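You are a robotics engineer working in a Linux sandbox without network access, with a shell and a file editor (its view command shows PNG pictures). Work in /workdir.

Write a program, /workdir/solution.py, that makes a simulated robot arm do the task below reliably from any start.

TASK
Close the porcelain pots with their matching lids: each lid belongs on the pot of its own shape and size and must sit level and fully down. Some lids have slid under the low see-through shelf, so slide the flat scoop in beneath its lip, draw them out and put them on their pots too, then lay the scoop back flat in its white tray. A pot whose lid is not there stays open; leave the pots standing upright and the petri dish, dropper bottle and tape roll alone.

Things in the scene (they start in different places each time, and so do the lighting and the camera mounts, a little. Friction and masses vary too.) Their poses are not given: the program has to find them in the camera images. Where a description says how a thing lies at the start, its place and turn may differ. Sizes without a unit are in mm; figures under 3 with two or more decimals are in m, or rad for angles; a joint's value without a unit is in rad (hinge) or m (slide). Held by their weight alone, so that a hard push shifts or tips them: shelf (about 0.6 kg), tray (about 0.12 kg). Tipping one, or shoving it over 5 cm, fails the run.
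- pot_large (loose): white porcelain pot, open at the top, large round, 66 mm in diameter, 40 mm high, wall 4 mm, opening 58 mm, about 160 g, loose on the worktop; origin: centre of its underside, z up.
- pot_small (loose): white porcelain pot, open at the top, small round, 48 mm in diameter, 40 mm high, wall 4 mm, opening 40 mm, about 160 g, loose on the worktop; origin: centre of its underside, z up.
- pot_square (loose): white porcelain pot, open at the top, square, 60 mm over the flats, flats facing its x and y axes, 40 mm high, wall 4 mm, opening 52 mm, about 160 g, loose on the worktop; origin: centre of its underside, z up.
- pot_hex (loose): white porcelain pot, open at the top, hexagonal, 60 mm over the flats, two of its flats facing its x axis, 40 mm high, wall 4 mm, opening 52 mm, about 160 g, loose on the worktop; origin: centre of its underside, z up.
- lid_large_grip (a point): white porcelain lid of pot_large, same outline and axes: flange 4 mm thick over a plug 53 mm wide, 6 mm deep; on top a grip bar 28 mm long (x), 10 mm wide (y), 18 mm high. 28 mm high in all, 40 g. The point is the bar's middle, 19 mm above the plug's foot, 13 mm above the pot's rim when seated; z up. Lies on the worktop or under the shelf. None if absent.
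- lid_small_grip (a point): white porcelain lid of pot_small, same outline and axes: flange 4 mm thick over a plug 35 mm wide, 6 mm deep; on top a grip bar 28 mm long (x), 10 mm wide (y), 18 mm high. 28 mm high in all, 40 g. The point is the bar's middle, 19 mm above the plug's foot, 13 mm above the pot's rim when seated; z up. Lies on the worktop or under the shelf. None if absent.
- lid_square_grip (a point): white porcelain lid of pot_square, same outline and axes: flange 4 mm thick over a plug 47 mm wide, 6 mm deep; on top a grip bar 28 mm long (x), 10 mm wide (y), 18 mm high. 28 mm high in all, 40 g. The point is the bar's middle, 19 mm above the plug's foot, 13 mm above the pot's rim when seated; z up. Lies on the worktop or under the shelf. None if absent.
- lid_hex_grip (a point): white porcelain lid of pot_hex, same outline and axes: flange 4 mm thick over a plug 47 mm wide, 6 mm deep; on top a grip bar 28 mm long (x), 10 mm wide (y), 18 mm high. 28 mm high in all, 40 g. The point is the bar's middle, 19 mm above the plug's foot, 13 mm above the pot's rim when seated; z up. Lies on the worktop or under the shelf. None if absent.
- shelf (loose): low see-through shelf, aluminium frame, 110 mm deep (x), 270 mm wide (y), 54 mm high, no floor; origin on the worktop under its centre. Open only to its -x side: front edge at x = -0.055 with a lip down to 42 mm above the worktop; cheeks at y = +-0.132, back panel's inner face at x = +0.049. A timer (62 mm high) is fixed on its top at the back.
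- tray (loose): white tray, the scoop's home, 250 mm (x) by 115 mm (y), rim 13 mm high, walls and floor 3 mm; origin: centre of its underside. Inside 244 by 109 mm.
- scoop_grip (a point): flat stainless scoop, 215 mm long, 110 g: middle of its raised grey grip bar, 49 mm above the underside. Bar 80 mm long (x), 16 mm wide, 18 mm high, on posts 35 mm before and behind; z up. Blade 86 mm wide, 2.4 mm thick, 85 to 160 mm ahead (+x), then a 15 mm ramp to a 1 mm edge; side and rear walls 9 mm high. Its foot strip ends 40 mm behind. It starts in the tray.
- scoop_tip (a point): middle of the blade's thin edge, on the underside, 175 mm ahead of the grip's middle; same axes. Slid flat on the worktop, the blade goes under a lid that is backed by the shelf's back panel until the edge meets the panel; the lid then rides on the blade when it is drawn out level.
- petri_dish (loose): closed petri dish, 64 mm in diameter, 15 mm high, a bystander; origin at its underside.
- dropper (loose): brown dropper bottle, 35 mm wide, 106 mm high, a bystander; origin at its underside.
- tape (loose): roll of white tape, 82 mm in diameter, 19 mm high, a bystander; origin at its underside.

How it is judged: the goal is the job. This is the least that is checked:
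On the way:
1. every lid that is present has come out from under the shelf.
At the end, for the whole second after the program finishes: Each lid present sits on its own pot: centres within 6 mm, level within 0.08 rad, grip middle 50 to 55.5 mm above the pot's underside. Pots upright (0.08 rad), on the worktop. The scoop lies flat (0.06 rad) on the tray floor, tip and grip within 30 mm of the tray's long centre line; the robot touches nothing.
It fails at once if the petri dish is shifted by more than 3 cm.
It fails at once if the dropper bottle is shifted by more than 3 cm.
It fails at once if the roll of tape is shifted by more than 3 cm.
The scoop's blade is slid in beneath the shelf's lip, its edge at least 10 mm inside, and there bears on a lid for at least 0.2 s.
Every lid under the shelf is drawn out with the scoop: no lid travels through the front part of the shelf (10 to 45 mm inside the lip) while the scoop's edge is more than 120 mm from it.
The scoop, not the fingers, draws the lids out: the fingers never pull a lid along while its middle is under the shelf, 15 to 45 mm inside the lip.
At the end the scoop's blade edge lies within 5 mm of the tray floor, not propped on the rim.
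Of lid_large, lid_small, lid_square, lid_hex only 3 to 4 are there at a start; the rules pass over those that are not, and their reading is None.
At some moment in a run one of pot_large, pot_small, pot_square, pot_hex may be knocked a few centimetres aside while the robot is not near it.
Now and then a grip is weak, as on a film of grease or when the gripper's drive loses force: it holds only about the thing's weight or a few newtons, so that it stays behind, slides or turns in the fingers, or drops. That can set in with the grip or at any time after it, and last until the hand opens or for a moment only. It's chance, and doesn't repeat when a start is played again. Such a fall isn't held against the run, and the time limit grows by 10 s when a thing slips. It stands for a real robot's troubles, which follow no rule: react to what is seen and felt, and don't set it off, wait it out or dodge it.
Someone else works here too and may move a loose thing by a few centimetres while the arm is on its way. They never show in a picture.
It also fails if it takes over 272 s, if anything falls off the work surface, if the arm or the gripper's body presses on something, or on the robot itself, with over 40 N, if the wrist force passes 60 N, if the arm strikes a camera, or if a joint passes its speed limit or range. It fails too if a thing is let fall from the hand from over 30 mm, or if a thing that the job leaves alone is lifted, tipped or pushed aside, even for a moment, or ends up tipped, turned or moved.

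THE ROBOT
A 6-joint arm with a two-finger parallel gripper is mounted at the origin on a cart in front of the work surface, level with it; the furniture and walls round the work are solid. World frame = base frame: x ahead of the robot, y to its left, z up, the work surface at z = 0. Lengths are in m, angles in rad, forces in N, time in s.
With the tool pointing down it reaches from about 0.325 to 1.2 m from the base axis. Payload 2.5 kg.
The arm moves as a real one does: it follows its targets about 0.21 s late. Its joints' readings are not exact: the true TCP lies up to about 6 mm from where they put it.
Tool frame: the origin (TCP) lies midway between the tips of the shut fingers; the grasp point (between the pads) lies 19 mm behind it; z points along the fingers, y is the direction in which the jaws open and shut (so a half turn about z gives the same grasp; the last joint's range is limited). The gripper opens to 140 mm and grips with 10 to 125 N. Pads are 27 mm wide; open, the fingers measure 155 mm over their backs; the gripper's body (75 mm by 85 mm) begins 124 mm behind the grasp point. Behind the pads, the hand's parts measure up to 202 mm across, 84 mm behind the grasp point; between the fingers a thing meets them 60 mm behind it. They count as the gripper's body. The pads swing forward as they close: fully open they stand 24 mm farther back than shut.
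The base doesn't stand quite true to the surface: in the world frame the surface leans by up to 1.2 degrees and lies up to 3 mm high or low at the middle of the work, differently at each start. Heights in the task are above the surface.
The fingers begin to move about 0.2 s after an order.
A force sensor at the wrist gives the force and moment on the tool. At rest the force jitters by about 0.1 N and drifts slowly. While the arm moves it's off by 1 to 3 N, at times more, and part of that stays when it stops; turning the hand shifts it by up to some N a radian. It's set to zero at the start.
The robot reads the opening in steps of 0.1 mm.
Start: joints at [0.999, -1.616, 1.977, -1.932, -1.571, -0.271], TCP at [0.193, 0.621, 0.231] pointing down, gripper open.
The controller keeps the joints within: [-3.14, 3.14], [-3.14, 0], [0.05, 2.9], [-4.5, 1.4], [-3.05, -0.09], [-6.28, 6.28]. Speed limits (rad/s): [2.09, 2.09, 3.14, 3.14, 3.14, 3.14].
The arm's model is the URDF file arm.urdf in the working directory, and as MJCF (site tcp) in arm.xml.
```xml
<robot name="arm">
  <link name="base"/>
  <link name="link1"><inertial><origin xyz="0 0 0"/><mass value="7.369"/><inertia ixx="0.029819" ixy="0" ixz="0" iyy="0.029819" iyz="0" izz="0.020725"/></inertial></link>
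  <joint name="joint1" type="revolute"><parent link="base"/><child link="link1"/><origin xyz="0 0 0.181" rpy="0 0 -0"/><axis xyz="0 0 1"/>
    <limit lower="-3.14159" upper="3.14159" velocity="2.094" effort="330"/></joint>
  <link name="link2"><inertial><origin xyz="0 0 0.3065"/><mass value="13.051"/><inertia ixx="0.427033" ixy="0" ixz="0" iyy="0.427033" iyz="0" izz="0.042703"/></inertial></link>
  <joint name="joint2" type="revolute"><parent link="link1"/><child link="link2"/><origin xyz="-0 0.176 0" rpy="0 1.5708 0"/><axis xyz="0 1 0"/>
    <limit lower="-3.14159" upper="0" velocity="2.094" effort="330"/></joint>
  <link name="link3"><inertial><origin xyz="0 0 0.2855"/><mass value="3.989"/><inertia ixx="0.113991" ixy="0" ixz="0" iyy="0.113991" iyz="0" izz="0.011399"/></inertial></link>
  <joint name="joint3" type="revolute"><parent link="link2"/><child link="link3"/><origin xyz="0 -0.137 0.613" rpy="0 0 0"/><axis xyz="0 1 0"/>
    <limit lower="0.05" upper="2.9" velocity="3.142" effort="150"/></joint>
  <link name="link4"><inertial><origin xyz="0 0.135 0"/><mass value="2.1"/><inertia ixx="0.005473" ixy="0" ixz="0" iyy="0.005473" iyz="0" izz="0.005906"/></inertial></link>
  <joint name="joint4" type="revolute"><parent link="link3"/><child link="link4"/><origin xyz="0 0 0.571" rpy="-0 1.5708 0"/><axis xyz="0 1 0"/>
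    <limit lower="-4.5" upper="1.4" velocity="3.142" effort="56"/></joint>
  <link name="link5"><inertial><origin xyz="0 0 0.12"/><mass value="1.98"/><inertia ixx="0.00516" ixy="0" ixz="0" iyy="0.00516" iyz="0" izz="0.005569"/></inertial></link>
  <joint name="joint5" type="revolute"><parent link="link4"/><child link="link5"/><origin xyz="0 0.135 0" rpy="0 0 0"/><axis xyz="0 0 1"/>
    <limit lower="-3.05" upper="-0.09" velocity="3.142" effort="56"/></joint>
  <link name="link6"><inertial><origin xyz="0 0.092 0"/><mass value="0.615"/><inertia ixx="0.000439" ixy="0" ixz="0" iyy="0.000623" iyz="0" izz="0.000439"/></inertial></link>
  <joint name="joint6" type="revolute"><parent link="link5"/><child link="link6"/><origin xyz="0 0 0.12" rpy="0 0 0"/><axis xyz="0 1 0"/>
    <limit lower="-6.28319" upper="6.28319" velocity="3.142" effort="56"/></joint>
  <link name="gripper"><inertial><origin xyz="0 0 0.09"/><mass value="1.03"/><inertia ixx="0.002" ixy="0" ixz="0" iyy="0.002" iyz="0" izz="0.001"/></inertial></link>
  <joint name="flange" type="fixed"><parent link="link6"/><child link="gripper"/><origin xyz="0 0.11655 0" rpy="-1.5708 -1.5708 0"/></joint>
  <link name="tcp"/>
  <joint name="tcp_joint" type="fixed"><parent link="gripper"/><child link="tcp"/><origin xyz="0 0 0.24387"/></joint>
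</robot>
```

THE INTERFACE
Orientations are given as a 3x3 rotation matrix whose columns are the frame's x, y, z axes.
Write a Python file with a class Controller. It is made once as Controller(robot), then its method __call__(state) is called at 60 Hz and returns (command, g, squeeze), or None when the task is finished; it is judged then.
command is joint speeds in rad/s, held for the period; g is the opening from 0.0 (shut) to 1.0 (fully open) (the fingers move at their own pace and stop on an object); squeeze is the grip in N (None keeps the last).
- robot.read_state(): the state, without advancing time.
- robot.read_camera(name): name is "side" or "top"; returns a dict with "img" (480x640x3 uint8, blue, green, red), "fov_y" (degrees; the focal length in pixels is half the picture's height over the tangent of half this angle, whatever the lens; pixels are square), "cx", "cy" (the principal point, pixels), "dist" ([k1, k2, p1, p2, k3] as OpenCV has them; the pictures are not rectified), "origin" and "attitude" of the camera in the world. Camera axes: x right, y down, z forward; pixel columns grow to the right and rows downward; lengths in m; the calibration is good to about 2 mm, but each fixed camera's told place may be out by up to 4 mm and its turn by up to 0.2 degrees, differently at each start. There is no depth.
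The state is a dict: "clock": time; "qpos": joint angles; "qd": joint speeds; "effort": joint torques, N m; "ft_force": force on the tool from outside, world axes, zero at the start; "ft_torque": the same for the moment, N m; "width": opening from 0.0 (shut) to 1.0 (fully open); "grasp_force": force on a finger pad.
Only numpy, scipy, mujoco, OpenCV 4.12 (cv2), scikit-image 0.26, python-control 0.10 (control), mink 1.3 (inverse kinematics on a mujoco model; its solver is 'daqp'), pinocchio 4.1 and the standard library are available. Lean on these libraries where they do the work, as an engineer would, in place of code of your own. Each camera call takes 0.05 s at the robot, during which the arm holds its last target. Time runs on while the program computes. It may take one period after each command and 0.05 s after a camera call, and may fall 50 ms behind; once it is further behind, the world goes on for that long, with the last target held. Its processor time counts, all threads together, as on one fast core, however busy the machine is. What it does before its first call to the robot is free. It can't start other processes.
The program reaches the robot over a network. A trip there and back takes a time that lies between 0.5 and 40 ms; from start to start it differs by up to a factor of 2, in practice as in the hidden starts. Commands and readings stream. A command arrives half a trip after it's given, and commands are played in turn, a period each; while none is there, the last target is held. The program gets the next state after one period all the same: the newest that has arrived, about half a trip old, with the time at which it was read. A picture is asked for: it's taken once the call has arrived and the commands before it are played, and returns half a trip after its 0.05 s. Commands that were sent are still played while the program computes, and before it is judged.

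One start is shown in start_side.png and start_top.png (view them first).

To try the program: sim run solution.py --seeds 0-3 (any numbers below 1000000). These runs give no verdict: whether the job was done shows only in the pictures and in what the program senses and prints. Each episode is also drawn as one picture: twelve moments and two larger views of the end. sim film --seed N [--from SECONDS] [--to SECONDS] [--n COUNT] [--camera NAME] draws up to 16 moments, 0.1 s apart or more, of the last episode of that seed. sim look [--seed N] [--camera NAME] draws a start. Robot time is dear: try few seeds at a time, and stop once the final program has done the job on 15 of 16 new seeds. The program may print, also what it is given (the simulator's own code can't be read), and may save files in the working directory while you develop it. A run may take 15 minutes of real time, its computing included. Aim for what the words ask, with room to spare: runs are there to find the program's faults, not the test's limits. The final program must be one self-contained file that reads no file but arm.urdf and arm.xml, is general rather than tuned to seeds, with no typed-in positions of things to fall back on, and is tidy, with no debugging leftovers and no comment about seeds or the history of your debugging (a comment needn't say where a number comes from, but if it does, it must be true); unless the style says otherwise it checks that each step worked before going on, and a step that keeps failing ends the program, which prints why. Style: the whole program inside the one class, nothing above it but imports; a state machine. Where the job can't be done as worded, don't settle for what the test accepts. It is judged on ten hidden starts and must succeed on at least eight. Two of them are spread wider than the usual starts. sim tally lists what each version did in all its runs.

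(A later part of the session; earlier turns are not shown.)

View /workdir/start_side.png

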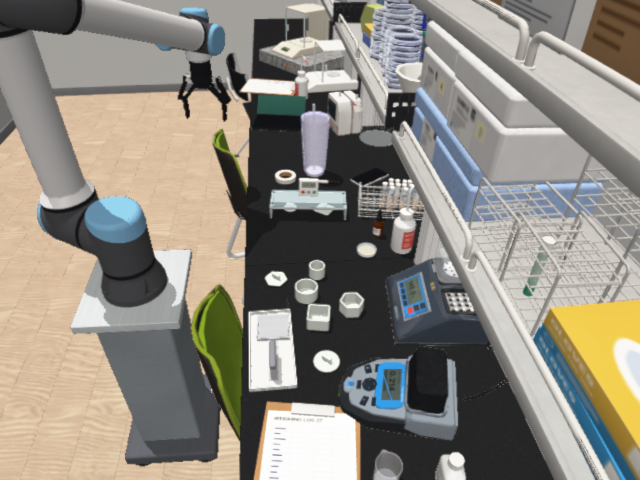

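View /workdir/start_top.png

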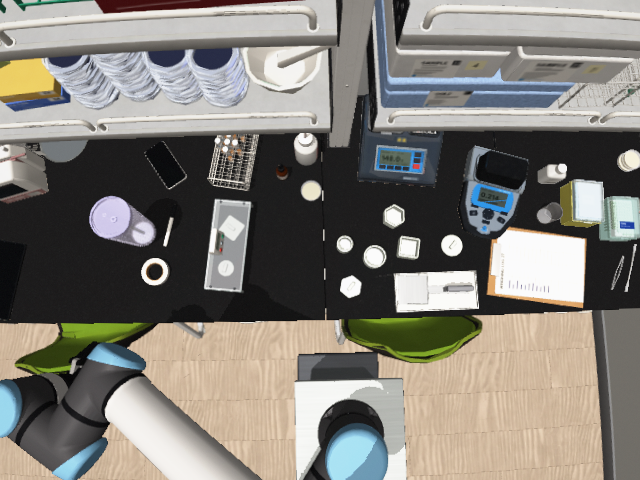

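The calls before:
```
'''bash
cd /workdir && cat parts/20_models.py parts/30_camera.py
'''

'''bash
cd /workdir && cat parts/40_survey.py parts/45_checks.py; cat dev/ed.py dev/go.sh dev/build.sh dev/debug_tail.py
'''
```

```text
    # ------------------------------------------------------------------ shapes of the things

    @staticmethod
    def rect(x0, x1, y0, y1):
        return np.array([[x1, y0], [x1, y1], [x0, y1], [x0, y0]], float)

    @staticmethod
    def polygon(width, sides=0):
        """Regular outline `width` over the flats, one flat facing +x; no sides means round."""
        n = sides or 24
        angles = (np.arange(n) - 0.5) * 2 * np.pi / n
        radius = width / 2 / (np.cos(np.pi / n) if sides else 1.0)
        return radius * np.c_[np.cos(angles), np.sin(angles)]

    @staticmethod
    def deck(outline, z, shade):
        """An upward face, as a list of (corners, normal, shade); faces of one shade look alike."""
        return [(np.c_[outline, np.full(len(outline), z)], (0, 0, 1), shade)]

    @staticmethod
    def walls(outline, z0, z1, shade, inward=False):
        faces = []
        for i, (a, b) in enumerate(zip(outline, np.roll(outline, -1, 0))):
            normal = np.array([b[1] - a[1], a[0] - b[0], 0]) * (-1 if inward else 1)
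            sector = i * 8 // len(outline)
            faces.append((np.array([[*a, z0], [*b, z0], [*b, z1], [*a, z1]]), normal, (shade, sector)))
        return faces

    def block(self, outline, z0, z1, shade, top=None):
        return self.walls(outline, z0, z1, shade) + self.deck(outline, z1, top or shade)

    def vessel(self, outer, inner, floor, height):
        faces = self.deck(inner, floor, 'floor') + self.walls(inner, floor, height, 'inside', inward=True)
        faces += self.walls(outer, 0, height, 'outside')
        for i in range(len(outer)):
            faces += self.deck(np.array([outer[i - 1], outer[i], inner[i], inner[i - 1]]), height, 'top')
        return faces

    @staticmethod
    def model(faces, solids):
        """Pack faces, in drawing order, and solids, as (outline, height), for drawing and planning."""
        shades = list(dict.fromkeys(face[2] for face in faces))
        ends = np.cumsum([len(face[0]) for face in faces])
        return SimpleNamespace(points=np.vstack([face[0] for face in faces]), solids=solids, shades=shades,
                               first=np.r_[0, ends[:-1]], ends=ends,
                               normals=np.array([face[1] for face in faces], float),
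                               labels=np.array([shades.index(face[2]) for face in faces]))

    def build_models(self):
        rect, block, deck, model = self.rect, self.block, self.deck, self.model
        models = {}
        bar = rect(-0.014, 0.014, -0.005, 0.005)
        for shape, (width, sides) in self.SHAPES.items():
            outer, opening, plug = (self.polygon(width - less, sides) for less in (0, 0.008, 0.013))
            flange = self.walls(plug, 0, 0.006, 'plug') + block(outer, 0.006, 0.010, 'edge', 'top')
            capped = self.walls(outer, 0, 0.044, 'outside') + deck(outer, 0.044, 'top')
            # The hand's shadow falls across a held lid, so its top is cut into patches of their own shade.
            edge = np.vstack([np.linspace(a, b, 24 // len(outer), endpoint=False)
                              for a, b in zip(outer, np.roll(outer, -1, 0))])
            patches = []
            for i, (a, b) in enumerate(zip(edge, np.roll(edge, -1, 0))):
                patches += deck(np.array([a, b, 0.6 * b, 0.6 * a]), 0.010, ('ring', i // 2))
                patches += deck(np.array([0.6 * a, 0.6 * b, 0 * a]), 0.010, ('core', i // 3))
            models['pot', shape] = model(self.vessel(outer, opening, 0.004, 0.040), [(outer, 0.040)])
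            models['capped', shape] = model(capped + block(bar, 0.044, 0.062, 'bar', 'top'), [(outer, 0.062)])
            models['knob', shape] = model(block(self.polygon(width), 0.006, 0.010, 'edge', 'top')
                                          + block(self.polygon(0.016, 6), 0.010, 0.028, 'bar', 'top'), [])
            models['held', shape] = model(flange[:-1] + patches, [(outer, 0.028)])
            models['lid', shape] = model(flange + block(bar, 0.010, 0.028, 'bar', 'top'), [(outer, 0.028)])

        dish = self.polygon(0.064)
        models['petri', None] = model(block(dish, 0, 0.015, 'rim') + deck(self.polygon(0.057), 0.010, 'top'),
                                      [(dish, 0.015)])
        bottle = self.polygon(0.045)
        models['dropper', None] = model(block(bottle, 0, 0.106, 'top'), [(bottle, 0.106)])

        rim = rect(-0.125, 0.125, -0.0575, 0.0575)
        models['tray', None] = model(self.vessel(rim, rect(-0.122, 0.122, -0.0545, 0.0545), 0.003, 0.013),
                                     [(rim, 0.013)])

        blade, strip = rect(0.085, 0.175, -0.043, 0.043), rect(-0.040, 0.085, -0.012, 0.012)
        faces = deck(strip, 0.0024, 'strip') + deck(blade, 0.0024, 'top')
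        for wall in (rect(0.085, 0.087, -0.043, 0.043), rect(0.085, 0.160, -0.043, -0.041),
                     rect(0.085, 0.160, 0.041, 0.043)):
            faces += block(wall, 0.0024, 0.009, 'wall', 'top')
        for x in (-0.035, 0.035):
            faces += self.walls(rect(x - 0.005, x + 0.005, -0.007, 0.007), 0.0024, 0.040, 'post')
        faces += block(rect(-0.040, 0.040, -0.008, 0.008), 0.040, 0.058, 'bar')
        models['scoop', None] = model(faces, [(blade, 0.009), (strip, 0.003),
                                              (rect(-0.040, 0.040, -0.012, 0.012), 0.058)])

        plate, timer = rect(-0.055, 0.055, -0.135, 0.135), rect(0.026, 0.046, -0.038, 0.038)
        faces = block(rect(-0.055, 0.055, 0.129, 0.135), 0, 0.054, 'cheek', 'top')
        faces += block(rect(-0.055, 0.055, -0.135, -0.129), 0, 0.054, 'cheek', 'top')
        faces += block(plate, 0.042, 0.054, 'lip', 'top') + deck(rect(-0.051, 0.049, -0.129, 0.129), 0.054, 'glass')
        faces += self.walls(rect(-0.055, 0.049, -0.129, 0.129), 0, 0.054, 'panel', inward=True)[:1]
        faces += block(timer, 0.054, 0.116, 'timer')
        models['shelf', None] = model(faces, [(plate, 0.054), (timer, 0.116)])
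        return models

    def thing(self, kind, shape, pose):
        """A thing in the scene; its pose is (x, y, height of its underside, yaw)."""
        return SimpleNamespace(kind=kind, shape=shape, model=self.models[kind, shape], pose=np.array(pose, float))

    @staticmethod
    def turned(points, yaw):
        points = np.array(points, float)
        c, s = np.cos(yaw), np.sin(yaw)
        points[..., :2] = points[..., :2] @ [[c, s], [-s, c]]
        return points

    def outward(self, pose, points):
        """Points (2D or 3D) given in the frame at `pose`, in the scene."""
        return self.turned(points, pose[3]) + pose[:np.shape(points)[-1]]

    def inward(self, pose, points):
        """Points (2D or 3D) of the scene, in the frame at `pose`."""
        return self.turned(points - pose[:np.shape(points)[-1]], -pose[3])

    @staticmethod
    def wrap(angle, period=2 * np.pi):
        return (angle + period / 2) % period - period / 2

    # ------------------------------------------------------------------ cameras and model fitting

    def picture(self, name):
        """Take a picture; the camera's pose in it is the best one known in the scene frame."""
        shot = self.robot.read_camera(name)
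        origin, attitude = self.mounts.setdefault(name, (np.array(shot['origin']), np.array(shot['attitude'])))
        return SimpleNamespace(name=name, colour=shot['img'], origin=origin, attitude=attitude,
                               grey=shot['img'].mean(2, dtype=np.float32), dist=np.array(shot['dist'], float),
                               focal=shot['img'].shape[0] / 2 / np.tan(np.radians(shot['fov_y']) / 2),
                               centre=np.array([shot['cx'], shot['cy']]))

    @staticmethod
    def project(view, points):
        local = (points - view.origin) @ view.attitude
        flat = local[..., :2] / local[..., 2:]
        k1, k2, p1, p2, k3 = view.dist
        r2 = (flat ** 2).sum(-1, keepdims=True)
        gain = 1 + r2 * (k1 + r2 * (k2 + r2 * k3)) + 2 * (flat @ [p2, p1])[..., None]
        return (flat * gain + r2 * [p2, p1]) * view.focal + view.centre

    @staticmethod
    def along_ray(view, point, z):
        """Where the camera's ray through `point` is at height z."""
        return view.origin + (point - view.origin) * (z - view.origin[2]) / (point[..., 2:] - view.origin[2])

    def plan_view(self, view, z, image=None):
        """The picture resampled on the map's grid at height z."""
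        uv = self.project(view, np.dstack([self.grid, np.full(self.grid.shape[:2], z)])).astype(np.float32)
        return cv2.remap(view.grey if image is None else image, uv, None, cv2.INTER_LINEAR)

    def window(self, view, points, margin):
        """Pixel box (left, top, right, bottom) round the points."""
        uv = self.project(view, points)
        size = view.grey.shape[::-1]
        return np.r_[np.clip(uv.min(0) - margin, 0, size), np.clip(uv.max(0) + margin + 1, 0, size)].astype(int)

    def paint(self, canvas, view, box, thing, pose, first_label):
        """Draw the shade labels of a thing's visible faces into the supersampled canvas of a box."""
        model = thing.model
        points = self.outward(pose, model.points)
        uv = np.rint(((self.project(view, points) - box[:2] + 0.5) * self.FINE - 0.5) * 16).astype(np.int32)
        facing = (self.turned(model.normals, pose[3]) * (view.origin - points[model.first])).sum(1) > 0
        for a, b, label in zip(model.first[facing], model.ends[facing], model.labels[facing]):
            cv2.fillConvexPoly(canvas, uv[a:b], int(label) + first_label, shift=4)
        return canvas

    def depth(self, view, thing):
        """Drawing order: the tray lies under the scoop, that under the rest; these go from far to near."""
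        rank = {'tray': 0, 'scoop': 1}.get(thing.kind, 2)
        return rank, -np.linalg.norm(thing.pose[:3] + [0, 0, 0.02] - view.origin)

    def unhidden(self, view, box, bodies):
        """Which pixels of a box are not covered by any of some convex bodies, each given by its corners."""
        clear = np.ones(box[:1:-1] - box[1::-1], np.uint8)
        for corners in bodies:
            cv2.fillConvexPoly(clear, cv2.convexHull(np.rint(self.project(view, corners) - box[:2]).astype(np.int32)), 0)
        return clear

    def stage(self, view, box, thing, others, on_top=False, bodies=()):
        """Prepare to compare a thing with a box of a picture: other things are drawn behind and before it."""
        width, height = box[2:] - box[:2]
        layers = np.zeros((2, height * self.FINE, width * self.FINE), np.uint8)
        count = 1 + len(thing.model.shades)
        for other in sorted(others, key=lambda item: self.depth(view, item)):
            reach = self.window(view, self.outward(other.pose, other.model.points), 1)
            if (reach[:2] < box[2:]).all() and (reach[2:] > box[:2]).all():
                before = not on_top and self.depth(view, other) > self.depth(view, thing)
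                self.paint(layers[int(before)], view, box, other, other.pose, count)
                count += len(other.model.shades)
        pixel = np.arange(width * height).reshape(height, width).repeat(self.FINE, 0).repeat(self.FINE, 1)
        return SimpleNamespace(view=view, box=box, thing=thing, behind=layers[0], before=layers[1], count=count,
                               bins=pixel * count, seen=view.grey[box[1]:box[3], box[0]:box[2]],
                               clear=self.unhidden(view, box, bodies).ravel().astype(np.float32))

    def stage_round(self, view, thing, others, margin=5, **options):
        box = self.window(view, self.outward(thing.pose, thing.model.points), margin)
        return self.stage(view, box, thing, others, **options)

    def draw(self, stage, pose):
        """Label image of the stage with the thing at a pose, or without it if that is None."""
        canvas = stage.behind.copy()
        if pose is not None:
            self.paint(canvas, stage.view, stage.box, stage.thing, pose, 1)
        return cv2.copyTo(stage.before, stage.before, canvas)

    def compare(self, stage, pose, blur=0.0):
        """Give each shade the brightness that fits best; return those, the misfit and its robust cost."""
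        sigma = np.hypot(self.LENS_BLUR, blur)
        cover = np.bincount((stage.bins + self.draw(stage, pose)).ravel(), minlength=stage.seen.size * stage.count)
        cover = cover.reshape(*stage.seen.shape, -1).astype(np.float32) / self.FINE ** 2
        used = np.flatnonzero(cover.any((0, 1)))
        basis = cv2.GaussianBlur(np.ascontiguousarray(cover[..., used]), (0, 0), sigma).reshape(-1, len(used))
        seen = (cv2.GaussianBlur(stage.seen, (0, 0), blur) if blur else stage.seen).ravel()
        weight = stage.clear
        darkest = 60 * ((used > 0) & (used <= len(stage.thing.model.shades)))
        for _ in range(3):
            weighted = basis.T * weight
            levels = np.linalg.solve(weighted @ basis + 0.1 * np.eye(len(used)), weighted @ seen + 0.1 * 160)
            levels = levels.clip(darkest, 290).astype(np.float32)
            misfit = seen - basis @ levels
            excess = (misfit / (self.MISFIT * (1 + 2 * blur))) ** 2
            weight = stage.clear / (1 + excess)
        table = np.full(256, 160, np.float32)
        table[used] = levels
        costs = stage.clear * np.log1p(excess)
        return SimpleNamespace(levels=table, basis=basis, misfit=misfit, weight=weight, sigma=sigma, costs=costs,
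                               cost=float(costs.sum()), own=cover[..., 1:1 + len(stage.thing.model.shades)].any(2))

    def cost(self, stages, pose, blur=0.0):
        return sum(self.compare(stage, pose, blur).cost for stage in stages)

    def gain(self, stages, pose):
        """How much misfit goes away by drawing the thing."""
        return self.cost(stages, None) - self.cost(stages, pose)

    def explained(self, stage, pose):
        """Share of the misfit in and round the thing's outline that goes away by drawing it."""
        present, absent = self.compare(stage, pose), self.compare(stage, None)
        near = ndimage.binary_dilation(present.own, iterations=2).ravel()
        return 1 - (present.costs[near].sum() + 1) / (absent.costs[near].sum() + 1)

    def fit(self, stages, pose, blurs=(1.0, 0), turn=True, lift=False):
        """Slide, turn and lift the staged thing until its drawing matches the pictures, from blurred to sharp."""
        pose = np.array(pose, float)
        size = np.abs(stages[0].thing.model.points[:, :2]).max()
        steps = np.diag([0.001, 0.001, 0.001, 0.001 / size])[[True, True, lift, turn]]
        for blur in blurs:
            for _ in range(5):
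                hessian, gradient = 30.0 * np.eye(len(steps)), np.zeros(len(steps))
                for stage in stages:
                    now = self.compare(stage, pose, blur)
                    slopes = []
                    for step in steps:
                        ahead, back = (cv2.LUT(self.draw(stage, pose + way * step), now.levels) for way in (1, -1))
                        change = cv2.resize((ahead - back) / 2, stage.seen.shape[::-1], interpolation=cv2.INTER_AREA)
                        slopes.append(cv2.GaussianBlur(change, (0, 0), now.sigma).ravel())
                    # Only the part of a slope that other brightnesses cannot mimic tells of the pose.
                    slopes, weighted = np.transpose(slopes), now.basis.T * now.weight
                    slopes = slopes - now.basis @ np.linalg.solve(weighted @ now.basis + 0.1 * np.eye(len(weighted)),
                                                                  weighted @ slopes)
                    hessian += (slopes.T * now.weight) @ slopes
                    gradient += (slopes.T * now.weight) @ now.misfit
                update = np.linalg.solve(hessian, gradient)
                pose += (1.3 * update).clip(-6, 6) @ steps
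                if np.abs(update).max() < 0.12 + 0.4 * blur:
                    break
        return pose
```

```text
    # ------------------------------------------------------------------ maps of the worktop

    def cells(self, xy):
        """Map coordinates (row, column) of scene points."""
        return (np.asarray(xy)[..., :2] - self.grid[0, 0]) / self.CELL

    def sample(self, image, xy):
        return ndimage.map_coordinates(image, np.moveaxis(self.cells(xy), -1, 0), order=1, mode='nearest')

    def region(self, outlines):
        """Map of what lies inside any of some convex outlines."""
        inside = np.zeros(self.grid.shape[:2], np.uint8)
        for outline in outlines:
            cv2.fillConvexPoly(inside, np.rint(self.cells(outline)[:, ::-1] * 16).astype(np.int32), 1, shift=4)
        return inside > 0

    def distance(self, occupied):
        """Map of the distance to the nearest occupied cell."""
        return cv2.distanceTransform((occupied == 0).astype(np.uint8), cv2.DIST_L2, 5).clip(0, 500) * self.CELL

    def silhouette(self, view, things, z, grow=0.0):
        """Map of what some things hide at height z, as seen from the camera."""
        faces = []
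        for thing in things:
            points = self.along_ray(view, self.outward(thing.pose, thing.model.points), z)
            faces += np.split(points, thing.model.first[1:])
        return self.distance(self.region(faces)) <= grow

    def bright(self, view, z):
        """Map of what stands out from the dark worktop, glare or not."""
        plan = self.plan_view(view, z)
        worktop = cv2.morphologyEx(cv2.blur(plan, (5, 5)), cv2.MORPH_OPEN, np.ones((75, 75), np.uint8))
        return plan > worktop + 45

    def near(self, xy, radius):
        return np.linalg.norm(self.grid - xy[:2], axis=2) < radius

    def search(self, cues, yaws, allowed=True):
        """Best score and pose for cues (map, outline, ringed): true inside the outline, false round it."""
        maps = [cv2.resize(2 * np.float32(cue[0]) - 1, None, fx=0.5, fy=0.5, interpolation=cv2.INTER_AREA)
                for cue in cues]
        allowed = np.broadcast_to(allowed, self.grid.shape[:2])[::2, ::2]
        found = []
        for yaw in yaws:
            score = 0
            for evidence, (_, outline, ringed) in zip(maps, cues):
                half = int(np.linalg.norm(outline, axis=1).max() / (2 * self.CELL)) + 4
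                corners = self.turned(outline, yaw)[:, ::-1] / (2 * self.CELL) + half
                inside = np.zeros((2 * half + 1, 2 * half + 1), np.uint8)
                cv2.fillConvexPoly(inside, np.rint(corners * 16).astype(np.int32), 1, shift=4)
                ring = cv2.dilate(inside, np.ones((5, 5), np.uint8)) - inside
                kernel = inside / inside.sum() - 0.35 * ringed * ring / ring.sum()
                score += cv2.filter2D(evidence, -1, kernel / np.abs(kernel).sum(), borderType=cv2.BORDER_CONSTANT)
            _, best, _, (column, row) = cv2.minMaxLoc(np.where(allowed, score / len(cues), np.float32(-1)))
            found.append((best, *(self.grid[2 * row, 2 * column] + self.CELL / 2), 0, yaw))
        best = max(found)
        return best[0], np.array(best[1:])

    # ------------------------------------------------------------------ finding the things

    def find_shelf_and_tray(self, top):
        """Both are bright rectangles: the tray is whiter, and the timer's red button marks the shelf's back."""
        if self.scene:
            shelf, tray = self.scene.shelf.pose, self.scene.tray.pose
        else:
            cue = [(self.bright(top, 0.03), self.rect(-0.056, 0.056, -0.13, 0.13), True)]
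            yaws = np.radians(np.arange(0, 180, 6))
            first = self.search(cue, yaws)[1]
            second = self.search(cue, yaws, ~self.near(first, 0.15))[1]
            plan = self.plan_view(top, 0.03)
            shelf, tray = sorted((first, second), key=lambda pose: np.median(plan[self.near(pose, 0.05)]))
            tray[3] -= np.pi / 2
            _, green, red = np.moveaxis(self.plan_view(top, 0.06, top.colour).astype(np.float32), 2, 0)
            plate = self.region([self.outward(shelf, self.rect(-0.05, 0.05, -0.06, 0.06))])
            if self.inward(shelf, self.grid[plate][(red - green)[plate].argmax()])[0] < 0:
                shelf[3] += np.pi
        found = []
        for kind, known in (('shelf', shelf), ('tray', tray)):
            cue = [(self.bright(top, self.MIDDLE[kind]), self.models[kind, None].solids[0][0], True)]
            score, pose = self.search(cue, known[3] + np.radians(np.arange(-24, 25, 4)), self.near(known, 0.1))
            if score < 0.6:
                raise self.Setback(f'the {kind} is not to be seen')
            thing = self.thing(kind, None, pose)
            thing.pose = self.fit([self.stage_round(top, thing, [], 7)], pose)
            found.append(thing)
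        return found

    def in_tray(self, scoop, tray, margin=0.0):
        """Whether the scoop's corners are all inside the tray's walls, by a margin."""
        corners = self.outward(scoop.pose, np.vstack([outline for outline, _ in scoop.model.solids]))
        return (np.abs(self.inward(tray.pose, corners)) < np.array([0.122, 0.0545]) - margin).all()

    def find_scoop(self, views, scene):
        """Find the scoop by its grey bar and bright blade, near where it was last, at first in the tray."""
        if self.scene:
            places, reach, turn = [self.scene.scoop.pose * [1, 1, 0, 1]], 0.12, 40
        else:
            places, reach, turn = [self.scoop_home(scene.tray, half) for half in (0, np.pi)], 0.02, 8
        plan = self.plan_view(views[0], 0.056, views[0].colour)
        grey = (plan.min(2) > 65) & (plan.max(2) < 195) & (np.ptp(plan, axis=2) < 45)
        steel = self.bright(views[0], 0.005) & ~self.silhouette(views[0], [scene.shelf], 0.005)
        cues = [(grey, self.rect(-0.040, 0.040, -0.007, 0.007), True),
                (steel, self.rect(0.060, 0.085, -0.008, 0.008), False),
                (steel, self.rect(0.085, 0.175, -0.043, 0.043), False)]
        found = [self.search(cues, place[3] + np.radians(np.arange(-turn, turn + 1, 4)), self.near(place, reach))
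                 for place in places]
        best = int(np.argmax([score for score, _ in found]))
        fits = []
        for start in (found[best][1], places[best]):
            scoop = self.thing('scoop', None, start)
            scoop.pose[2] = 0.003 * self.in_tray(scoop, scene.tray, -0.03)
            stages = [self.stage_round(view, scoop, [scene.tray, scene.shelf], 6) for view in views]
            scoop.pose = self.fit(stages, scoop.pose)
            fits.append((self.gain(stages, scoop.pose), scoop))
        gain, scoop = max(fits, key=lambda fit: fit[0])
        scoop.score=(round(found[best][0],2),[round(f[0]) for f in fits])  #DBG
        if gain < 100:
            raise self.Setback('the scoop is not to be seen')
        return scoop

    def scoop_home(self, tray, heading):
        """The scoop's pose in the middle of the tray, pointing the way nearest to a heading in the tray's frame."""
        yaw = tray.pose[3] + np.pi * np.rint(heading / np.pi)
        return np.r_[tray.pose[:2] - self.turned([self.SCOOP_MIDDLE, 0], yaw), 0.003, yaw]

    def find_dropper(self, top):
        """The dropper bottle is the only dark brown thing."""
        blue, green, red = np.moveaxis(self.plan_view(top, 0.05, top.colour).astype(np.float32), 2, 0)
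        brown = (red > blue + 15) & (red > 1.35 * green)
        brown &= self.distance(ndimage.binary_opening(self.bright(top, 0.05), iterations=5)) > 0.01
        share = cv2.blur(brown.astype(np.float32), (15, 15))
        row, column = np.unravel_index(share.argmax(), share.shape)
        return [self.thing('dropper', None, (*self.grid[row, column], 0, 0))] if share.max() > 0.12 else []

    def candidates(self, top, scene):
        """Centres of the bright, roundish patches that may be pots or lids."""
        z = 0.010
        plan = self.plan_view(top, z)
        shelf = self.silhouette(top, [scene.shelf], z)
        covered = self.silhouette(top, [scene.tray, scene.scoop], z, 0.002)
        glass = np.percentile(plan[shelf], 25)
        patches = np.where(shelf, plan > glass + 0.25 * (250 - glass), self.bright(top, z) & ~covered)
        patches = cv2.morphologyEx(patches.astype(np.uint8), cv2.MORPH_CLOSE, np.ones((5, 5), np.uint8))
        holes, _ = ndimage.label(patches == 0)
        patches[np.bincount(holes.ravel())[holes] < 120] = 1
        room = cv2.GaussianBlur(self.distance(patches == 0), (0, 0), 1.5)
        found = []
        for row, column in peak_local_max(room, min_distance=12, threshold_abs=0.014, exclude_border=5):
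            ring = self.grid[row, column] + self.polygon(2 * (1.2 * room[row, column] + 0.012))
            if room[row, column] < 0.042 and self.sample(patches, ring).mean() < 0.55:
                found.append(np.r_[self.grid[row, column], z])
        return found

    def sides(self, thing):
        return self.SHAPES[thing.shape][1] if thing.shape else 0

    def under_shelf(self, shelf, xy, outside=0.0):
        """Whether a place is under the shelf, or at most so far outside its lip."""
        x, y = self.inward(shelf.pose, xy[:2])
        return self.LIP - outside < x < self.PANEL and abs(y) < 0.13

    def reach_of(self, point):
        return np.vstack([np.c_[point[:2] + self.polygon(0.088), np.full(24, z)] for z in (0, 0.04)])

    def guesses(self, top, point, scene):
        """Fit each kind and shape at a candidate in the top picture; return the plausible ones, best first."""
        under, at_shelf = self.under_shelf(scene.shelf, point), self.under_shelf(scene.shelf, point, 0.06)
        box = self.window(top, self.reach_of(point), 2)
        rough = []
        for kind, shape in self.models:
            if kind == 'lid' or (kind in ('pot', 'capped', 'petri') and not under):
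                thing = self.thing(kind, shape, np.r_[self.along_ray(top, point, self.MIDDLE[kind])[:2], 0, 0])
                stage = self.stage(top, box, thing, [scene.shelf, scene.tray, scene.scoop], on_top=at_shelf)
                sides = self.sides(thing)
                yaws = np.radians(np.arange(0, 360 / sides, 15)) if sides else [0]
                cost, thing.pose[3] = min((self.cost([stage], thing.pose + [0, 0, 0, yaw], 1.0), yaw) for yaw in yaws)
                rough.append((cost, stage))
        things = []
        for _, stage in sorted(rough, key=lambda guess: guess[0])[:6]:
            thing = stage.thing
            thing.pose = self.fit([stage], thing.pose, turn=self.sides(thing) > 0)
            thing.cost, thing.score = self.cost([stage], thing.pose), self.explained(stage, thing.pose)
            thing.under = thing.kind == 'lid' and self.under_shelf(scene.shelf, thing.pose, self.FINGER_ROOM)
            if thing.score > (0.45 if thing.under else 0.65):
                things.append(thing)
            elif not things:
                break
        things.sort(key=lambda thing: thing.cost)
        return [thing for thing in things[:4] if thing.cost < things[0].cost + 200]

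    def find_groups(self, top, scene):
        """One group of guesses for each piece of porcelain and for the petri dish."""
        groups = []
        found = filter(None, (self.guesses(top, point, scene) for point in self.candidates(top, scene)))
        for group in sorted(found, key=lambda group: -group[0].score):
            if all(np.linalg.norm(group[0].pose[:2] - other[0].pose[:2]) > 0.035 for other in groups):
                groups.append(group)
        return groups

    def yellowness(self, top, point):
        column, row = np.rint(self.project(top, point)).astype(int)
        blue, _, red = top.colour[row - 1:row + 2, column - 1:column + 2].mean((0, 1))
        return (red - blue) / red

    def identify(self, top, side, groups, scene):
        """Choose one guess of each group, now heeding the side picture and the petri dish's yellow agar."""
        white = self.yellowness(top, self.outward(scene.tray.pose, [0, 0.049, 0.003]))
        for group in groups:
            if group[0].under:
                continue
            others = [other[0] for other in groups if other is not group] + [scene.tray, scene.scoop, scene.shelf]
            box = self.window(side, self.reach_of(group[0].pose), 3)
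            for thing in group:
                stages = [self.stage(side, box, thing, others)]
                if thing.kind in ('lid', 'capped'):
                    self.turn_bar([self.stage_round(view, thing, others, 1) for view in (top, side)], thing)
                if thing.kind == 'capped':
                    thing.cost -= 100 if thing.shape in self.seated else 55  # An open pot's many shades mimic a lid.
                thing.side_pose = self.fit(stages, thing.pose, turn=False)
                thing.cost += self.cost(stages, thing.side_pose)
                if thing.kind == 'petri':
                    tint = self.yellowness(top, thing.pose[:3] + [0, 0, 0.01]) - white
                    thing.cost += np.clip(1500 * (0.05 - tint), -70, 70)
            group.sort(key=lambda thing: thing.cost)
        return [group[0] for group in groups]

    def turn_bar(self, stages, thing):
        """Of the headings that a lid's outline allows, give it the one its bar shows."""
        sides = self.sides(thing)
        yaws = thing.pose[3] + np.arange(0, np.pi - 0.01, 2 * np.pi / sides if sides else np.pi / 18)
        thing.pose[3] = min(yaws, key=lambda yaw: self.cost(stages, np.r_[thing.pose[:3], yaw]))

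    def align_cameras(self, top, side):
        """Correct the mounts so that both cameras see the things in the same places, on the plane z = 0."""
        shelf, tray = self.find_shelf_and_tray(top)
        scene = SimpleNamespace(shelf=shelf, tray=tray)
        scene.scoop = self.find_scoop([top], scene)
        things = [group[0] for group in self.find_groups(top, scene) if not group[0].under] + [shelf, tray]
        shift = np.zeros(4)
        for blurs in ((3.0, 1.0), (1.0, 0)):
            copies = [self.thing(thing.kind, thing.shape, thing.pose + shift) for thing in things]
            for copy in copies:
                stage = self.stage_round(side, copy, [other for other in copies if other is not copy], 3 + 2 * blurs[0])
                copy.pose = self.fit([stage], copy.pose, blurs, turn=False)
            shift = np.median([copy.pose - thing.pose for copy, thing in zip(copies, things)], axis=0)

        heights = np.array([self.MIDDLE[thing.kind] for thing in things])
        noise = np.array([0.0005 if thing.kind == 'pot' else 0.0012 for thing in things])
        rays = [np.c_[[thing.pose[:2] for thing in seen], heights] - view.origin
                for view, seen in ((top, things), (side, copies))]
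        middle = np.r_[self.grid.mean((0, 1)), 0]
        # Unknowns, in units of their spread: each camera's place and turn, then the worktop's lean and height.
        spread = np.r_[np.tile([0.002] * 3 + [0.0018] * 3, 2), 0.012, 0.012, 0.002]

        def mounts(errors):
            lean = Rotation.from_rotvec([*errors[12:14], 0])
            for view, error in ((top, errors[:6]), (side, errors[6:12])):
                yield (lean.apply(view.origin + error[:3] - middle) + middle + [0, 0, errors[14]],
                       lean * Rotation.from_rotvec(error[3:]))

        def misfit(unknowns):
            places = []
            for (origin, turn), ray in zip(mounts(unknowns * spread), rays):
                ray = turn.apply(ray)
                places.append((origin + ray * ((heights - origin[2]) / ray[:, 2])[:, None])[:, :2])
            return np.r_[np.arcsinh((places[0] - places[1]) / noise[:, None]).ravel(), unknowns]

        errors = optimize.least_squares(misfit, np.zeros(15)).x * spread
        for view, (origin, turn) in zip((top, side), list(mounts(errors))):
            view.origin, view.attitude = self.mounts[view.name] = origin, turn.as_matrix() @ view.attitude
        back = Rotation.from_rotvec([*errors[12:14], 0]).inv()
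        self.frame = np.c_[back.as_matrix(), middle - back.apply(middle + [0, 0, errors[14]])]

    def height_on_pot(self, views, pot, others):
        """How high the foot of the lid on a pot is, from both pictures."""
        body = self.thing('pot', pot.shape, pot.pose)
        lid = self.thing('lid', pot.shape, pot.pose + [0, 0, self.SEATED, 0])
        stages = [self.stage_round(view, lid, others + [body], 4) for view in views]
        return self.fit(stages, lid.pose, turn=self.sides(lid) > 0, lift=True)

    def find_missing_lid(self, views, scene, shapes):
        """Look for a white lid on a white thing: on the scoop's blade, or where it last left the hand."""
        steps = np.arange(-0.048, 0.05, 0.008)
        areas = [self.outward(scene.scoop.pose, [(0.14 + x, y) for x in steps[2:] for y in steps[3:-3]])]
        if self.dropped and self.dropped.kind == 'lid':
            areas.append(self.dropped.pose[:2] + list(product(steps, steps)))
        supports = [(self.ON_BLADE + scene.scoop.pose[2], scene.scoop, 0.01), (0.003, scene.tray, 0.0),
                    (0.054, scene.shelf, 0.0), *((0.037, pot, 0.0) for pot in scene.pots.values())]
        found = []
        for area in areas:
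            heights = [max([0.0] + [z for z, thing, margin in supports if self.gap(thing, xy) < margin]) for xy in area]
            starts = np.c_[area, heights, np.zeros(len(area))]
            reach = np.vstack([starts[:, :3] + corner for corner in product((-0.04, 0.04), (-0.04, 0.04), (0, 0.02))])

            def staged(thing):
                return [self.stage(view, self.window(view, reach, 0), thing, scene.things, True) for view in views]

            for shape in shapes:
                stages = staged(self.thing('knob', shape, starts[0]))
                start = self.fit(stages, min(starts, key=lambda pose: self.cost(stages, pose, 0.7)), turn=False)
                lid = self.thing('lid', shape, start)
                stages = staged(lid)
                lid.pose[3] = min(np.radians(np.arange(0, 180, 10)),
                                  key=lambda yaw: self.cost(stages, np.r_[start[:3], yaw]))
                lid.pose = self.fit(stages, lid.pose, lift=start[2] > 0.008)
                self.turn_bar(stages, lid)
                found.append((self.gain(stages, lid.pose), lid))
                lid.pose[2] += 0.002 * (start[2] > 0.008)  # Room for the finger tips, as it may be tilted.
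        self.say(f'missing {[(round(g), l.shape, l.pose.round(3).tolist()) for g, l in found]}')  #DBG
        gain, lid = max(found, key=lambda pair: pair[0], default=(0, None))
        return [lid] if gain > 70 else []

    def perceive(self, top, side):
        """Find all the things in a pair of pictures that the arm is out of."""
        scene = SimpleNamespace(side=side)
        scene.shelf, scene.tray = self.find_shelf_and_tray(top)
        scene.scoop = self.find_scoop([top, side], scene)
        fixtures = [scene.shelf, scene.tray, scene.scoop]
        found = self.identify(top, side, self.find_groups(top, scene), scene)
        scene.found=found  #DBG
        scene.pots = {}
        known = self.scene.pots if self.scene else {}
        for pot in [thing for thing in found if thing.kind in ('pot', 'capped')]:
            before = next((old for old in known.values() if np.linalg.norm(old.pose[:2] - pot.pose[:2]) < 0.02), pot)
            if np.linalg.norm(pot.side_pose - pot.pose) < 0.003:
                pot.pose[:2] = (pot.pose[:2] + pot.side_pose[:2]) / 2
            if pot.kind == 'capped':
                lid = self.height_on_pot([top, side], pot, [thing for thing in found if thing is not pot] + fixtures)
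                if pot.shape not in known or known[pot.shape].kind=='pot' or abs(lid[2]-self.SEATED)>.0012: self.say(f'   on pot {pot.shape} dz {1000*(lid[2]-self.SEATED):.1f} dxy {(1000*(lid[:2]-pot.pose[:2])).round(1)}')  #DBG
                # A lid known to be down, on a pot that has not moved since, gets the benefit of the doubt.
                trusted = pot.shape in self.seated and np.linalg.norm((self.seated[pot.shape] - pot.pose)[:2]) < 0.004
                if before.shape != pot.shape or lid[2] - self.SEATED > (0.004 if trusted else 0.0012):
                    self.dropped = self.thing('lid', pot.shape, lid)
                    pot = self.thing('pot', before.shape, before.pose)
            scene.pots[pot.shape] = pot
        for shape, pot in known.items():
            scene.pots.setdefault(shape, self.thing('pot', shape, pot.pose))

        lids = [thing for thing in found if thing.kind == 'lid']
        scene.hidden, scene.lids = [lid for lid in lids if lid.under], [lid for lid in lids if not lid.under]
        bystanders = [thing for thing in found if thing.kind == 'petri'] + self.find_dropper(top)
        scene.things = fixtures + list(scene.pots.values()) + lids + bystanders
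        wanted = {shape for shape, pot in scene.pots.items() if pot.kind == 'pot'}
        if len(scene.pots) - len(wanted) + len(lids) < self.lid_count:
            missing = self.find_missing_lid([top, side], scene, sorted(wanted - {lid.shape for lid in scene.lids}))
            scene.lids += missing
            scene.things += missing
        else:
            self.dropped = None
        unknown = self.bright(top, 0.01) & ~self.silhouette(top, scene.things, 0.01, 0.005)
        scene.clutter = ndimage.binary_opening(unknown, np.ones((5, 5))) | (self.grid[..., 0] < 0.335)
        return scene

    # ------------------------------------------------------------------ looking while the arm is at work

    def hand_bodies(self):
        """The hand as convex bodies, for telling what it hides."""
        sections = self.hand_sections(self.pose, self.width() + 0.004)
        return [np.vstack(pair) for pair in zip(sections, sections[1:])]

    def check_unmoved(self, things):
        """A last look from the side, in case something was moved since the survey."""
        now, then = self.picture('side'), self.scene.side
        bodies = self.hand_bodies()
        if self.held:
            bodies += [self.outward(self.held_pose(self.pose), np.vstack([np.c_[1.1 * outline, np.full(len(outline), z)]
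                                                                          for z in (0, height)]))
                       for outline, height in self.held.thing.model.solids]
        for thing in things:
            if any(np.linalg.norm(thing.pose[:2] - place) < 0.003 for place in self.alarms):
                continue  # It seemed moved before, yet a fresh survey found it in the same place.
            points = self.outward(thing.pose, thing.model.points)
            box, reach = self.window(now, points, 3), 20
            own = cv2.dilate(1 - self.unhidden(now, box, [points]), np.ones((7, 7), np.uint8))
            mask = own * self.unhidden(now, box, bodies)
            if mask.sum() < 0.35 * own.sum():
                self.say(f'hidden {thing.kind}')  #DBG
                continue
            area = np.pad(now.grey, reach, mode='edge')[box[1]:box[3] + 2 * reach, box[0]:box[2] + 2 * reach]
            match = cv2.matchTemplate(np.log(area + 10), np.log(then.grey[box[1]:box[3], box[0]:box[2]] + 10),
                                      cv2.TM_CCOEFF_NORMED, mask=mask)
            match = np.nan_to_num(match, posinf=0, neginf=0)
            here = match[reach, reach]
            if here<0.85 or match.max()>here+0.01: self.say(f'ncc {thing.kind} {here:.2f} max {match.max():.2f} at {np.array(np.unravel_index(match.argmax(),match.shape))-reach} vis {mask.sum()/own.sum():.2f}')  #DBG
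            if here < 0.35 or match.max() > here + 0.06:
                self.alarms.append(thing.pose[:2])
                self.scene.clutter |= self.distance(self.region(self.footprints([thing]))) < 0.05
                raise self.Setback(f'the {thing.kind} is no longer where it was')

    def sight_lid(self):
        """Measure the held lid's place in the hand from the side; its height is known from the grasp."""
        side = self.picture('side')
        expected = self.held_pose(self.pose)
        box = self.window(side, self.reach_of(expected)[:24] + [0, 0, expected[2] + 0.008], 4)
        fits = []
        for shape, pot in self.scene.pots.items():
            if pot.kind == 'pot':
                stage = self.stage(side, box, self.thing('held', shape, expected), self.scene.things, on_top=True,
                                   bodies=self.hand_bodies())
                pose = self.fit([stage], expected, (2.0, 1.0, 0), turn=False)
                cost = self.cost([stage], pose) * (0.8 if shape == self.held.thing.shape else 1.0)
                fits.append((cost, shape, pose, self.explained(stage, pose)))
        _, shape, pose, score = min(fits, key=lambda fit: fit[0])
        offset = self.inward(self.pose, pose[:3])
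        self.say(f'sight {shape} {score:.2f} off {(offset*1000).round(1)} yaw {self.pose[3]:.2f} lean {self.pose[4]:.2f} {[round(f[0]) for f in fits]} doubt {1000*self.doubt(self.pose,self.turned([0, 1, 0], self.pose[3])):.1f}')  #DBG
        if score < 0.6 or np.linalg.norm(offset[:2]) > 0.022:
            raise self.Setback('the lid is not seen to sit squarely in the hand')
        self.learn(self.pose, self.turned([0, 1, 0], self.pose[3]), -offset[1], 0.001)
        self.held.offset = self.inward(self.pose, pose[:3])
        self.held.thing = self.thing('lid', shape, pose)
def sub(f,a,b):
    s=open('/workdir/parts/'+f).read(); assert a in s,(f,a); open('/workdir/parts/'+f,'w').write(s.replace(a,b))
def cut(f,a,b,new):
    s=open('/workdir/parts/'+f).read(); i=s.index(a); j=s.index(b,i) if b else len(s); open('/workdir/parts/'+f,'w').write(s[:i]+new+s[j:])
h,st,m,p,mo,k,v,c='00_head.py 10_states.py 15_motion.py 17_plan.py 20_models.py 30_camera.py 40_survey.py 45_checks.py'.split()
#!/bin/bash
# usage: go.sh program seed...
prog=$1; shift; mkdir -p /workdir/logs; cd /workdir
printf '%s\n' "$@" | xargs -P 3 -I{} sh -c "sim run $prog --seeds {} > logs/{}.txt 2>&1"
for s in "$@"; do grep -v 'probe \|closed: \|scoop across\|printed:\|^1 run\|hidden' logs/$s.txt | sed 's/peaks ([^)]*): //'; done
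cd /workdir; cat parts/*.py | grep -v '#DBG' > solution.py; cat parts/*.py dev/debug_tail.py > dev/dbg.py


Base = Controller
class Controller(Base):
    def __init__(self, robot):
        self._log=[]; self._pics=[]; self._said=[]; self._id=None
        Base.__init__(self, robot)
    def picture(self,name):
        v=Base.picture(self,name)
        import sys
        if self._id is None: self._id='%.4f_%.4f'%tuple(v.origin[:2])
        h=self.held
        self._pics.append(dict(view={k:(cv2.imencode('.png',x,[16,1])[1] if k=='colour' else x) for k,x in vars(v).items() if k!='grey'},t=self.state['clock'],who=sys._getframe(1).f_code.co_name,pose=None if self.pose is None else self.pose.copy(),width=self.width(),
            held=h and (h.thing.kind,h.thing.shape,h.offset.copy(),h.turn),things=self.scene and [(t.kind,t.shape,t.pose.copy()) for t in self.scene.things]))
        return v
    def dump(self):
        import pickle
        pickle.dump((self._log,self._pics),open(f'/workdir/data/run_{self._id}.pkl','wb'))
    def __call__(self, state):
        try: r=Base.__call__(self,state)
        except Exception:
            import traceback; traceback.print_exc(); self.dump(); return None
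        if self.pose is not None:
            self._log.append(np.r_[state['clock'],state['ft_force'],state['ft_torque'],state['width']*140,state['grasp_force'],self.pose,self.tcp() if hasattr(self,'target') else [0,0,0]])
        if r is None: self.dump()
        return r
```

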